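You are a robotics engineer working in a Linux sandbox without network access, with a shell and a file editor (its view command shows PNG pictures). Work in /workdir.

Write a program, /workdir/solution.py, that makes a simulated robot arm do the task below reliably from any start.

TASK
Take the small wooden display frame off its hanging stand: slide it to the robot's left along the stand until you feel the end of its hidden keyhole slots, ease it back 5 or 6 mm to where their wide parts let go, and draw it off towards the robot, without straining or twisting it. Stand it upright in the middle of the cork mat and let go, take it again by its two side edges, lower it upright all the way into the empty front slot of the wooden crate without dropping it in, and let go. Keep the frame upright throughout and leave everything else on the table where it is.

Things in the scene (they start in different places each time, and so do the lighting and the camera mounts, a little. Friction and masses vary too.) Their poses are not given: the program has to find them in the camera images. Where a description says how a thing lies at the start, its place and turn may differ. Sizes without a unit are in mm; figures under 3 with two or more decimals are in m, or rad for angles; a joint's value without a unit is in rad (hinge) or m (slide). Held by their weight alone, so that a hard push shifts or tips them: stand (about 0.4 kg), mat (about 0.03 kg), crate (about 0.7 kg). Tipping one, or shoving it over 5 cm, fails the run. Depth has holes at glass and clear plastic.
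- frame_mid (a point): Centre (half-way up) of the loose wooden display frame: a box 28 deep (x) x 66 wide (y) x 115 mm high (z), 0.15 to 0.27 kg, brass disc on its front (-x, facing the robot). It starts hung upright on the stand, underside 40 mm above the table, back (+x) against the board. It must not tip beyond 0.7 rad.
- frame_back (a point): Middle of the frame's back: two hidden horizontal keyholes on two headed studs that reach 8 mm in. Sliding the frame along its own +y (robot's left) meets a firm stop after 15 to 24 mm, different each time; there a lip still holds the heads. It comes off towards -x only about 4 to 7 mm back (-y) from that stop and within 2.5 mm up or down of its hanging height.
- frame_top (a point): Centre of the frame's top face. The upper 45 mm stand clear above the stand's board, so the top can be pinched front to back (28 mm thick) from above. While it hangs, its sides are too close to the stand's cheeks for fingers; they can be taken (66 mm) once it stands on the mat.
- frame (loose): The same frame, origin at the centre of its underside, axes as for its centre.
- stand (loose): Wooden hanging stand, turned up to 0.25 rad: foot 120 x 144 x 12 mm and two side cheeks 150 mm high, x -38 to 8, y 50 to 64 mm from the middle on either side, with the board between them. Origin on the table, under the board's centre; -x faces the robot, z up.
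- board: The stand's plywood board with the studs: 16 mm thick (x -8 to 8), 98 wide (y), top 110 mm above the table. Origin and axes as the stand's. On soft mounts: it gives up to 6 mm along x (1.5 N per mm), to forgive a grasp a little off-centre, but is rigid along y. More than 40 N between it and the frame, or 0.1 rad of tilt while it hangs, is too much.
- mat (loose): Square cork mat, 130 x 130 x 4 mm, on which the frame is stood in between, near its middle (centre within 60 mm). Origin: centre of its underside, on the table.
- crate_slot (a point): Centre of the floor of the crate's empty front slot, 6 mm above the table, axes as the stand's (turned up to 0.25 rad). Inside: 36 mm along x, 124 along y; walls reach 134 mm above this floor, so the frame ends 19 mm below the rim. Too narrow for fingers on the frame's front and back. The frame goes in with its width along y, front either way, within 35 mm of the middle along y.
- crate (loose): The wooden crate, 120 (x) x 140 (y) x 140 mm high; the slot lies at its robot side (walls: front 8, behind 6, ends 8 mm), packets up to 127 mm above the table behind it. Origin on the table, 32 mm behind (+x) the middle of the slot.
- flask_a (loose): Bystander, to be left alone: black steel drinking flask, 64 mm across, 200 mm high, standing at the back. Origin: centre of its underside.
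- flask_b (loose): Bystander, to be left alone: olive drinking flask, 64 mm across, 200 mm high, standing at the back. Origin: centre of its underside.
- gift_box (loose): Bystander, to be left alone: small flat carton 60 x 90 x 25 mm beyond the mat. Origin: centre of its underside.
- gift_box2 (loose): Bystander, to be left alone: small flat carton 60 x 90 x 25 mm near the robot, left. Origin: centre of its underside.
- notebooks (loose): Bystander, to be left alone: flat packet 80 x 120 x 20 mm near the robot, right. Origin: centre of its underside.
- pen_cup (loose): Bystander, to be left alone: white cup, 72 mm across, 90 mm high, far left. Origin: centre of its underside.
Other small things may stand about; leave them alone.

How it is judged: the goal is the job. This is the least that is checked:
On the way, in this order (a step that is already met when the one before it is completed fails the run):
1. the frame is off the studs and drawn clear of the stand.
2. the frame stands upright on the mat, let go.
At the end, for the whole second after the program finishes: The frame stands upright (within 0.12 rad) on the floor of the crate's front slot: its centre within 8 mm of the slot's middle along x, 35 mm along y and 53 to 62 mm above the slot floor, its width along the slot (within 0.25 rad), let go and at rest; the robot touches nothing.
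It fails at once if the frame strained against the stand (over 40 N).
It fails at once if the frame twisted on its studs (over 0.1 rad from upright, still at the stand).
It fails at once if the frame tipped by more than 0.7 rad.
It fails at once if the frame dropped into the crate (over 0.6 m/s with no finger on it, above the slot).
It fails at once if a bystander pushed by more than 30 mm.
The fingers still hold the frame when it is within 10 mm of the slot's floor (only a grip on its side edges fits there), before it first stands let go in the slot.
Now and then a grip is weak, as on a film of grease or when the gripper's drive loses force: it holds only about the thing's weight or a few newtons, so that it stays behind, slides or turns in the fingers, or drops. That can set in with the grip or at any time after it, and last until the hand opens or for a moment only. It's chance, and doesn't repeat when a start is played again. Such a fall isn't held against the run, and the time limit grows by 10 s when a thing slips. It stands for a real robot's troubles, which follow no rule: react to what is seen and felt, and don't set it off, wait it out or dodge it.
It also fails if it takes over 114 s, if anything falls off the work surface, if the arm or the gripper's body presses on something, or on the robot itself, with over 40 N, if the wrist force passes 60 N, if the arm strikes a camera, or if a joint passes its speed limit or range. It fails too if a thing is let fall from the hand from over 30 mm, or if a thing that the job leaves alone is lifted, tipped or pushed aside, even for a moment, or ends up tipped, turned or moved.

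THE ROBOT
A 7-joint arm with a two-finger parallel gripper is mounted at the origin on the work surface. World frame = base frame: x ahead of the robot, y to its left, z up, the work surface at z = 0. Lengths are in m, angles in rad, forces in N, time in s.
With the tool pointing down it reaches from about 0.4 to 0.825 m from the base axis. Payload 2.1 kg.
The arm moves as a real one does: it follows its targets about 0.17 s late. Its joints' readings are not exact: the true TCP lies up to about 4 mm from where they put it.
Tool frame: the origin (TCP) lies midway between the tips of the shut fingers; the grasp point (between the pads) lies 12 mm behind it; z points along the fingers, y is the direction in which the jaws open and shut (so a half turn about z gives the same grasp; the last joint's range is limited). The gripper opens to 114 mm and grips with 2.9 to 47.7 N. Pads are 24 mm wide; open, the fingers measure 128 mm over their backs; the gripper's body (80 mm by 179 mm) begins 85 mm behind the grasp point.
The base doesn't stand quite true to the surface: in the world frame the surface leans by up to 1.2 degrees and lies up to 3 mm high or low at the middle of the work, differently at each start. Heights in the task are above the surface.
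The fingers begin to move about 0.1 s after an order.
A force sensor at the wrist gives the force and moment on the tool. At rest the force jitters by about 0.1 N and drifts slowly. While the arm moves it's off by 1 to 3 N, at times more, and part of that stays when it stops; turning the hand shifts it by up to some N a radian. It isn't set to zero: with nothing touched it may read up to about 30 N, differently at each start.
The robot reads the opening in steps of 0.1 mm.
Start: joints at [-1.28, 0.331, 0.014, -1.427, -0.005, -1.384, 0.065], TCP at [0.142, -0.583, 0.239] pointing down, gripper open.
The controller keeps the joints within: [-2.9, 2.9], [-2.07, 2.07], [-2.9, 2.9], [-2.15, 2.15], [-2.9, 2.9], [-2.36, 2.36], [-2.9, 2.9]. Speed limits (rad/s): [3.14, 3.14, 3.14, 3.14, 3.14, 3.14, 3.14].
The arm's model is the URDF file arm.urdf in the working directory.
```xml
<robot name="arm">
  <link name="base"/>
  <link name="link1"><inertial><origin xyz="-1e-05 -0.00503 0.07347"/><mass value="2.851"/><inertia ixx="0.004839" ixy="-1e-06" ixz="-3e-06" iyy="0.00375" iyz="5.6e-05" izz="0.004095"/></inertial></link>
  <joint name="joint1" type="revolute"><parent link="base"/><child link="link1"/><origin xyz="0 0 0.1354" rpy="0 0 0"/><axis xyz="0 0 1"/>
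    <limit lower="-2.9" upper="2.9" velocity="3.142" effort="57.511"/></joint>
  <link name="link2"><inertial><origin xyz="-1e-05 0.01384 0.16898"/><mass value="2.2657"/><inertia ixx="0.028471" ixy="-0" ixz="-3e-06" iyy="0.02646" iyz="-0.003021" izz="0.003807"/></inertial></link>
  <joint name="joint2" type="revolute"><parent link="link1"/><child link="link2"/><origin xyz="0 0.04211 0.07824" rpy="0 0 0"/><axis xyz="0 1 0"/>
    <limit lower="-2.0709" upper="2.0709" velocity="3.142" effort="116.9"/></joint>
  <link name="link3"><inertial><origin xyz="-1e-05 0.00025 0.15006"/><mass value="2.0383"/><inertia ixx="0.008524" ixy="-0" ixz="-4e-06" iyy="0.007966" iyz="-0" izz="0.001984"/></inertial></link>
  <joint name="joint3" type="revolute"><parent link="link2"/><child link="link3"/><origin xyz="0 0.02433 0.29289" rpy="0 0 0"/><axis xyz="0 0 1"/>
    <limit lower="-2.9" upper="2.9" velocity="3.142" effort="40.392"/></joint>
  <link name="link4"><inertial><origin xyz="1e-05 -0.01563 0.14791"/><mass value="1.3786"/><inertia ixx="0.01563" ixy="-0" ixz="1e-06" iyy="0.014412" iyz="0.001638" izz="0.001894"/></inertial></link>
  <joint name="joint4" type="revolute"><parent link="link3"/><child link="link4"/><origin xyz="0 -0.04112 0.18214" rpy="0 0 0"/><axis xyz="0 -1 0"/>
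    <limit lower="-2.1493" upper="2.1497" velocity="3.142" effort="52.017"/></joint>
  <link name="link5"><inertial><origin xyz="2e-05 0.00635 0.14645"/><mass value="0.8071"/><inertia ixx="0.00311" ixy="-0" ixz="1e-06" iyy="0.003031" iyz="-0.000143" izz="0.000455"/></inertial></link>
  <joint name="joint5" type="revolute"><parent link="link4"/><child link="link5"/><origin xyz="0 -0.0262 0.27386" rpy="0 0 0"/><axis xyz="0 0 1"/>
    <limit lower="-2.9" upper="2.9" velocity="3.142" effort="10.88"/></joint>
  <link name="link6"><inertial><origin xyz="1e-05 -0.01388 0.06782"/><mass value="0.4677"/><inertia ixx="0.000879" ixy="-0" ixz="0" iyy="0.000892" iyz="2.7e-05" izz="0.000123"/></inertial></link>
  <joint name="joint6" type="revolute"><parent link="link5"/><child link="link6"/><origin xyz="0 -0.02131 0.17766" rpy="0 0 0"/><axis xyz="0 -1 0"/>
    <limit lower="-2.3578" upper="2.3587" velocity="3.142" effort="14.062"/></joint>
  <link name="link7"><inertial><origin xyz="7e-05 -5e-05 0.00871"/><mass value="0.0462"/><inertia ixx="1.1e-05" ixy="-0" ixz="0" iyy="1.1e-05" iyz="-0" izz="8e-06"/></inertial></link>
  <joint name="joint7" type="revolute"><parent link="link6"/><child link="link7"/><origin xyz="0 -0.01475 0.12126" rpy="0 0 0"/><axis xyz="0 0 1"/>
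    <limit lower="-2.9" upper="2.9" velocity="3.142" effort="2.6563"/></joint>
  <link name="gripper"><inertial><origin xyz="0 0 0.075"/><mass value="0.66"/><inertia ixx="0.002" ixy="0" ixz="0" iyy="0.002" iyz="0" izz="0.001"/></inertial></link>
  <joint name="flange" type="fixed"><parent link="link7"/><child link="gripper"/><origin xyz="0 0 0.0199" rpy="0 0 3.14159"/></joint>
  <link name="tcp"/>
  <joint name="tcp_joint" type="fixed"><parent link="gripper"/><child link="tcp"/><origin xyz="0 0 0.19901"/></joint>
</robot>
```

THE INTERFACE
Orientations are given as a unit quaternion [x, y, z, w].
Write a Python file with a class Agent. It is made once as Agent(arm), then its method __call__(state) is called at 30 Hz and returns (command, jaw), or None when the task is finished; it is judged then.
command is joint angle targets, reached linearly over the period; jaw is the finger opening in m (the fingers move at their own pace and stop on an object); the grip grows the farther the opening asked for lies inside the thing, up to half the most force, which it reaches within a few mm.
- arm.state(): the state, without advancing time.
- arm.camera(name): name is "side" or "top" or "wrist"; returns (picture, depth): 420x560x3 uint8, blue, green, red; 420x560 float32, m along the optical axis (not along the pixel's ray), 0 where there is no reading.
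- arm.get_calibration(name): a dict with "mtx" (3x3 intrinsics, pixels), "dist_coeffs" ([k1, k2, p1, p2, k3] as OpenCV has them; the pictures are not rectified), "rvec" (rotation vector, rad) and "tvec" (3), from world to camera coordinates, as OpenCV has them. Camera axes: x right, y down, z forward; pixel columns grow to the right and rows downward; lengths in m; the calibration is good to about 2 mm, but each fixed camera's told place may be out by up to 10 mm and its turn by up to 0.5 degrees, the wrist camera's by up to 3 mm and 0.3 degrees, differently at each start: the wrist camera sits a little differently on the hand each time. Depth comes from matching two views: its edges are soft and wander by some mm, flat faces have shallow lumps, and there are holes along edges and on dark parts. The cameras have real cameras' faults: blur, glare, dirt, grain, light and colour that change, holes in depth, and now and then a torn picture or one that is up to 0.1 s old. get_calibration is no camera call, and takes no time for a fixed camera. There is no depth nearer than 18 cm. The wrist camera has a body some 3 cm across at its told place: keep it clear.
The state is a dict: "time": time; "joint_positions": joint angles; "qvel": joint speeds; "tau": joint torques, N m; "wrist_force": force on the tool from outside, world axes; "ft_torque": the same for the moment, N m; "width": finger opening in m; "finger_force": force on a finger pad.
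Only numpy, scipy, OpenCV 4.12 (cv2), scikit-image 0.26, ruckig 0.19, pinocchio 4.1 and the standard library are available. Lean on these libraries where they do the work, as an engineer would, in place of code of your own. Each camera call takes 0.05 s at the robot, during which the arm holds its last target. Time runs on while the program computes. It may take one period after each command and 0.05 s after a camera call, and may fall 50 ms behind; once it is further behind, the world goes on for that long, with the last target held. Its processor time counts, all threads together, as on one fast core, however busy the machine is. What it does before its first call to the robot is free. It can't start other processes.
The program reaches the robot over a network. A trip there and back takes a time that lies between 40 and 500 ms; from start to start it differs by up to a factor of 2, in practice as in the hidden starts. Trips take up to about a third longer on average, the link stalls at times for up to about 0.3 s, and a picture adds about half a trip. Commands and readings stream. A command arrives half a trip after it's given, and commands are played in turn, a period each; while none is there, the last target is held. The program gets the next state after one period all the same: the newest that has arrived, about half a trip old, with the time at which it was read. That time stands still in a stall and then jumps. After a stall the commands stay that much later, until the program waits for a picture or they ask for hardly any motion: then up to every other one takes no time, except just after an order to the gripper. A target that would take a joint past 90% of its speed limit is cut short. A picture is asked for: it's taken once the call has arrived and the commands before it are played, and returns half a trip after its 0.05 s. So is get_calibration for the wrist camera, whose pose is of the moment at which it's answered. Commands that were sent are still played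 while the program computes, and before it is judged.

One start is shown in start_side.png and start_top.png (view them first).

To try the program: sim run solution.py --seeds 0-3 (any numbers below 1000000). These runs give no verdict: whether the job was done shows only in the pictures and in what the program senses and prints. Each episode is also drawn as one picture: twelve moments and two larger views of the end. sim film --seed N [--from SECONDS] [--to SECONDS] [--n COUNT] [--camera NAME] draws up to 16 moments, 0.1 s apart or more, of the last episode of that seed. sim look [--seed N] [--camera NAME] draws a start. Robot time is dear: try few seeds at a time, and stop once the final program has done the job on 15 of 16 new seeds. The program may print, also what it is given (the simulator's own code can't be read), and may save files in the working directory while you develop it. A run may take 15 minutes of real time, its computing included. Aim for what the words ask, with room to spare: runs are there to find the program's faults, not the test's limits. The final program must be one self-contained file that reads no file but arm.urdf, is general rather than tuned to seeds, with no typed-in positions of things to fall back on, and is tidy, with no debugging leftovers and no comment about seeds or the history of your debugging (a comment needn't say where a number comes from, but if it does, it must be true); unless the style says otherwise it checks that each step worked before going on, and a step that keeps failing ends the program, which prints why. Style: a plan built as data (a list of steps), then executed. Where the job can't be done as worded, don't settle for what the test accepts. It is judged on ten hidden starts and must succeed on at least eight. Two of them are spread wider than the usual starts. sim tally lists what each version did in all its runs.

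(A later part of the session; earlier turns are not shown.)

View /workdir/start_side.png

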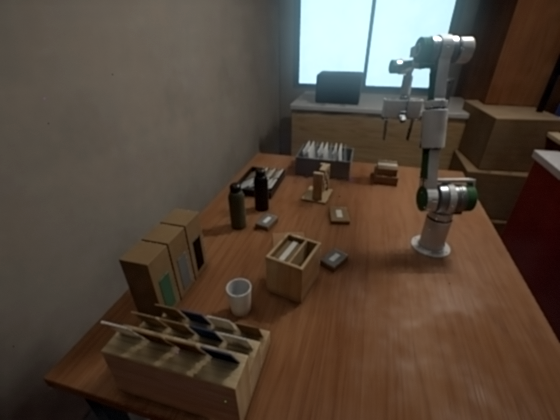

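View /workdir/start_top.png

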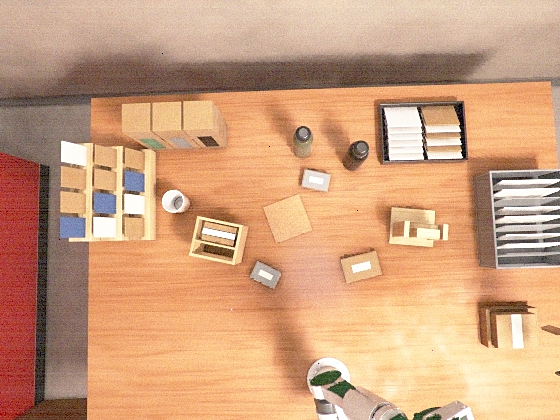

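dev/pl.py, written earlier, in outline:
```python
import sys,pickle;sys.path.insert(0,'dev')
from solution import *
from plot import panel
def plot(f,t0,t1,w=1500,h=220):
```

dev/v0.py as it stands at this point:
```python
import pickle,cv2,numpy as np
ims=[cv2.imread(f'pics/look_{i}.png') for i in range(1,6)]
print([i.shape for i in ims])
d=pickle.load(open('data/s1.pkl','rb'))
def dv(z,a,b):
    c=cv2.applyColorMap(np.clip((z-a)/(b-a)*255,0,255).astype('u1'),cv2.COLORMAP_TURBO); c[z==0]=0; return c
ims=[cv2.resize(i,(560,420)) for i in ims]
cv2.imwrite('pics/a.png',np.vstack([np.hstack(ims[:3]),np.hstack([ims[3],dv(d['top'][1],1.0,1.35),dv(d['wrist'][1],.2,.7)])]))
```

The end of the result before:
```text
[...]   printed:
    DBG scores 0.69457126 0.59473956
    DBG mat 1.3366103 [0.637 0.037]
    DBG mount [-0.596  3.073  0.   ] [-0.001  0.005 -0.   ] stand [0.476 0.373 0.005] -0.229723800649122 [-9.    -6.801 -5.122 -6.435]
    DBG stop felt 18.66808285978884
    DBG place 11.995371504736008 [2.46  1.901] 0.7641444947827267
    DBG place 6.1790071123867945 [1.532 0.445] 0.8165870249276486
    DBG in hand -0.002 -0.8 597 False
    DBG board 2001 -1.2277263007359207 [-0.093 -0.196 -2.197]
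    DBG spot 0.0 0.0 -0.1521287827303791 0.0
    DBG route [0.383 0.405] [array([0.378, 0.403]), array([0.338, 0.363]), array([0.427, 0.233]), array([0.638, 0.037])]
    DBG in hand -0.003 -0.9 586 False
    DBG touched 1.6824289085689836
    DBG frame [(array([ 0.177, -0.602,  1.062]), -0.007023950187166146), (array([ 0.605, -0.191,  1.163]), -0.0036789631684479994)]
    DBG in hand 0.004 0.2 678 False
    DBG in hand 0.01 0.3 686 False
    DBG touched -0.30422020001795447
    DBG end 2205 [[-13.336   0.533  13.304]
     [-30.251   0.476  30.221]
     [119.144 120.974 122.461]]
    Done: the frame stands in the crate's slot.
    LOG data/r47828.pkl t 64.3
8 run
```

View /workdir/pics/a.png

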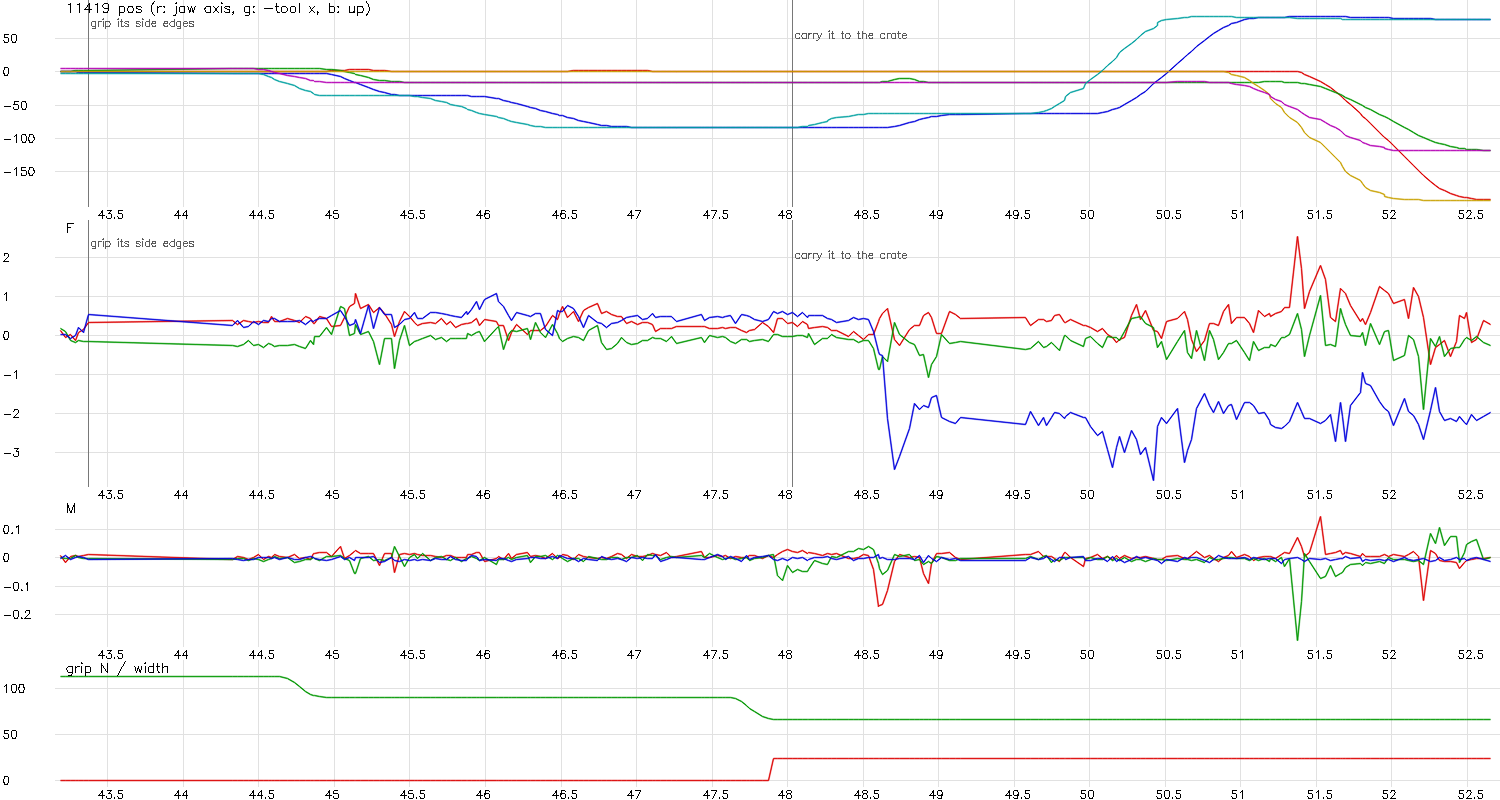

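```bash
cd /workdir; python - <<'E'
import sys;sys.path.insert(0,'dev')
from pl import *
def zoom(f,b):
    a,c=span(f,'slide it',b); return plot(f,a-.7,c-(1.2 if b=='draw' else 0),w=1000)
ims=[zoom('53485','draw'),zoom('59041','ease'),zoom('25530','draw'),zoom('28867','draw')]
cv2.imwrite('pics/a.png',np.vstack([np.hstack(ims[:2]),np.hstack(ims[2:])]))
E
sim film --seed 10 --from 24 --to 40 --n 12 --camera wrist
```

View /workdir/pics/a.png

View /workdir/pics/part_10_0.png

```text
picture: /workdir/pics/part_1_10.png
```

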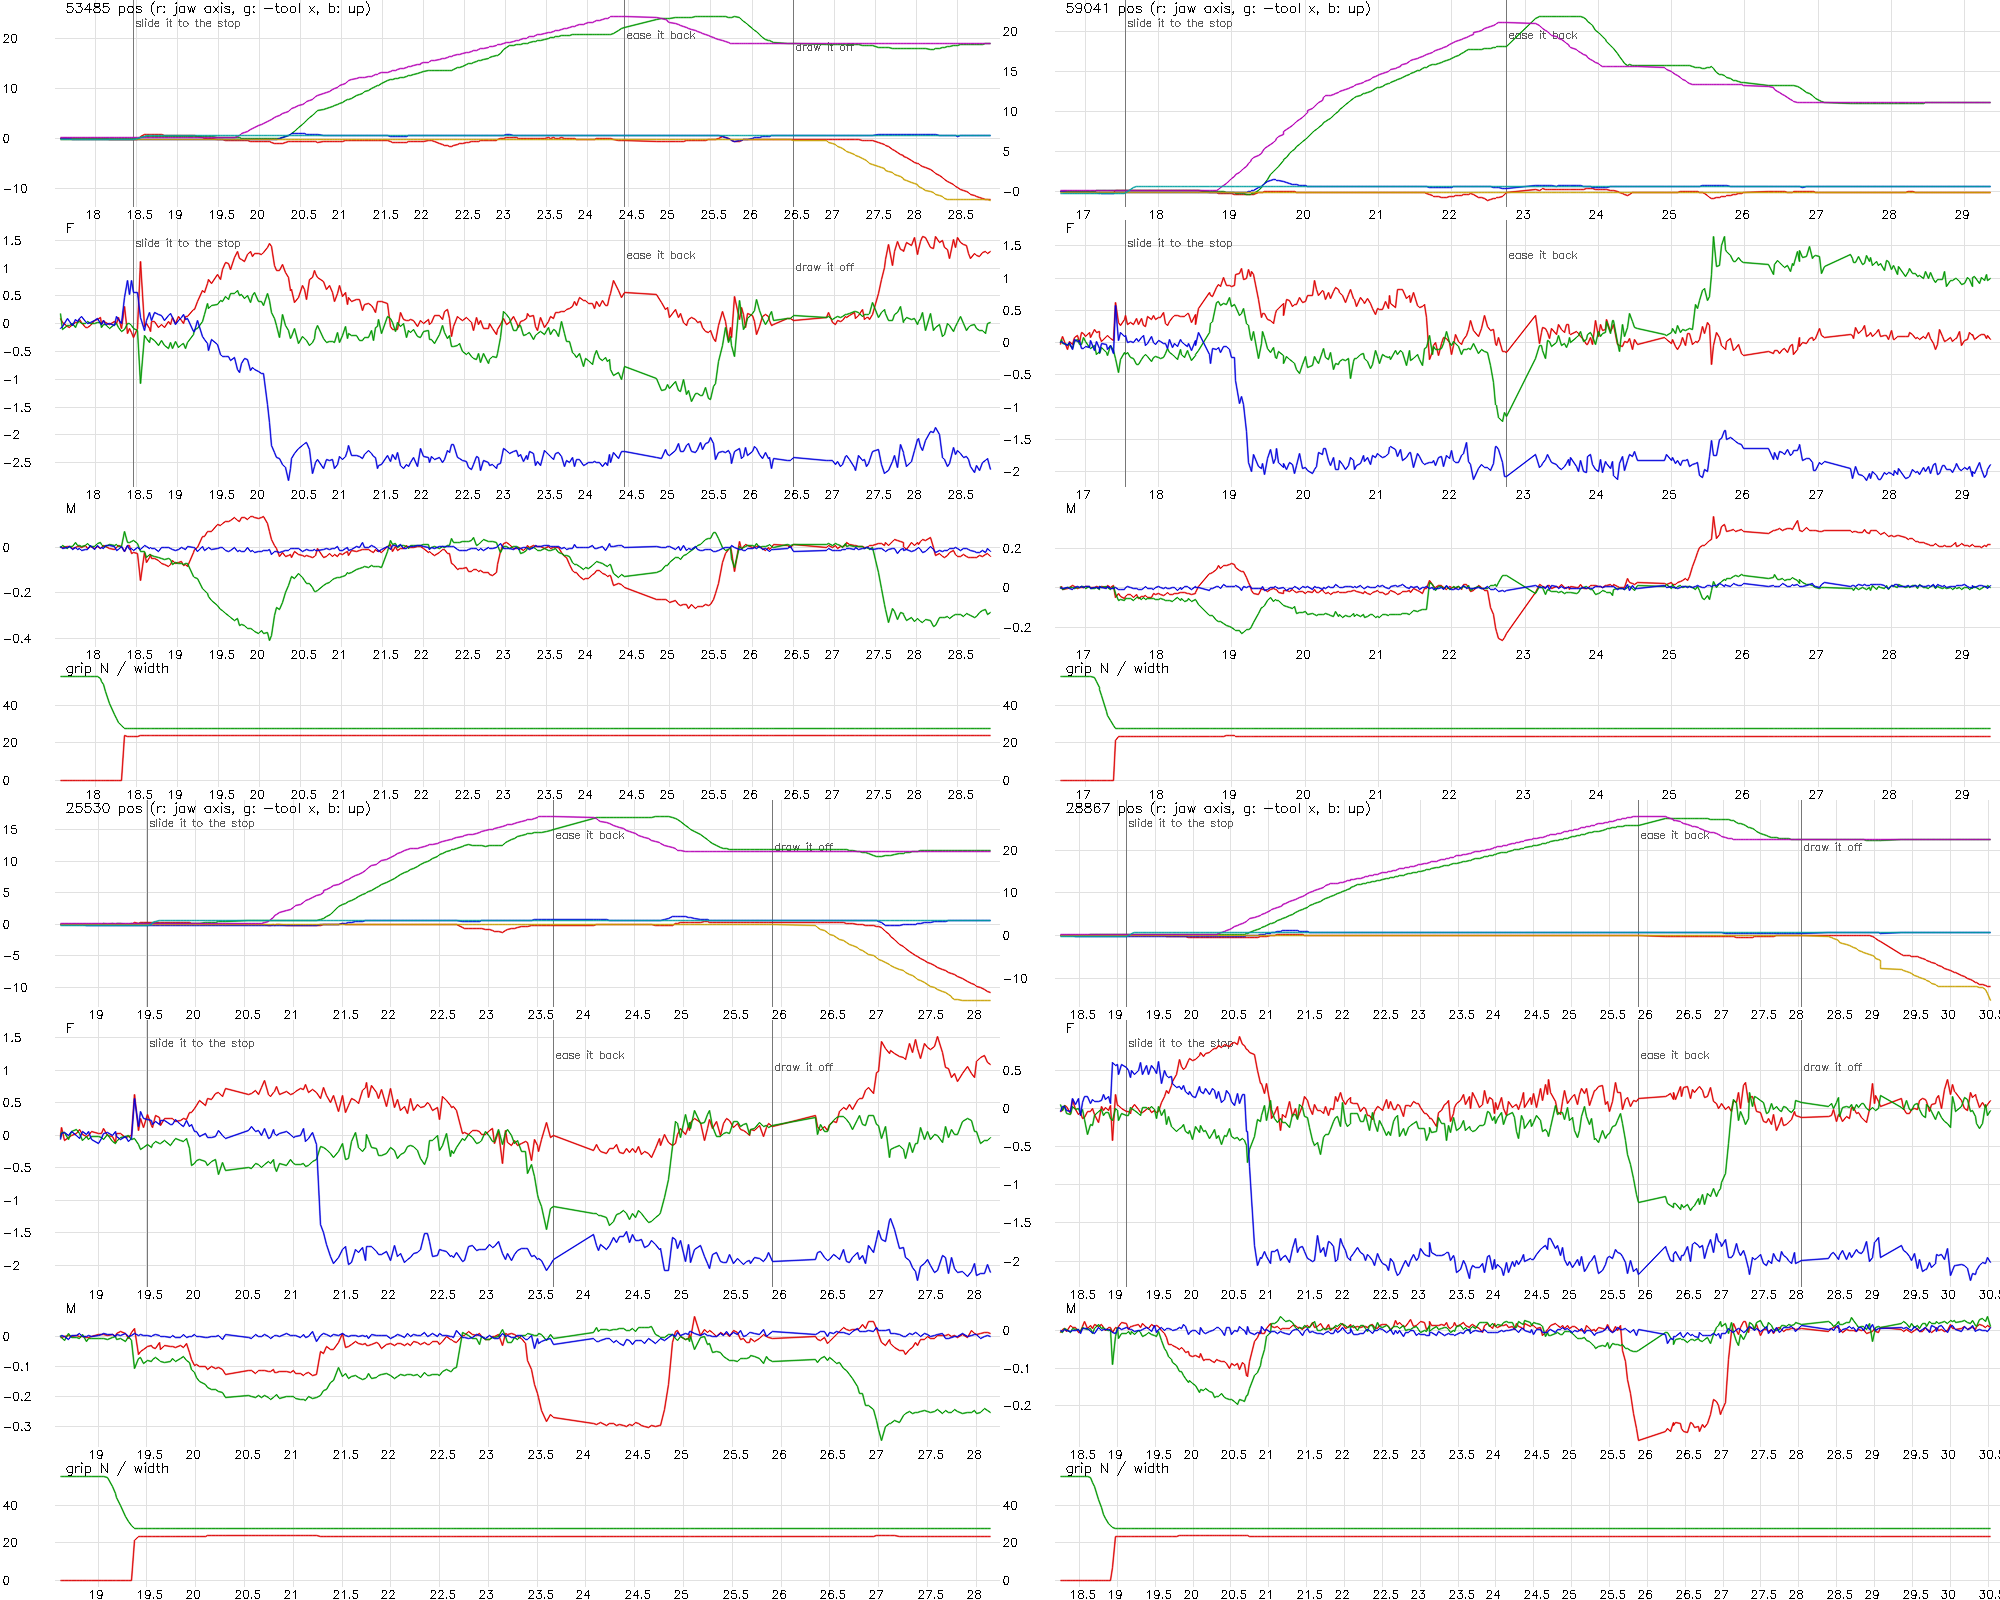

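```text
The path /workdir/pics/part_10_0.png does not exist. Please provide a valid path.
```

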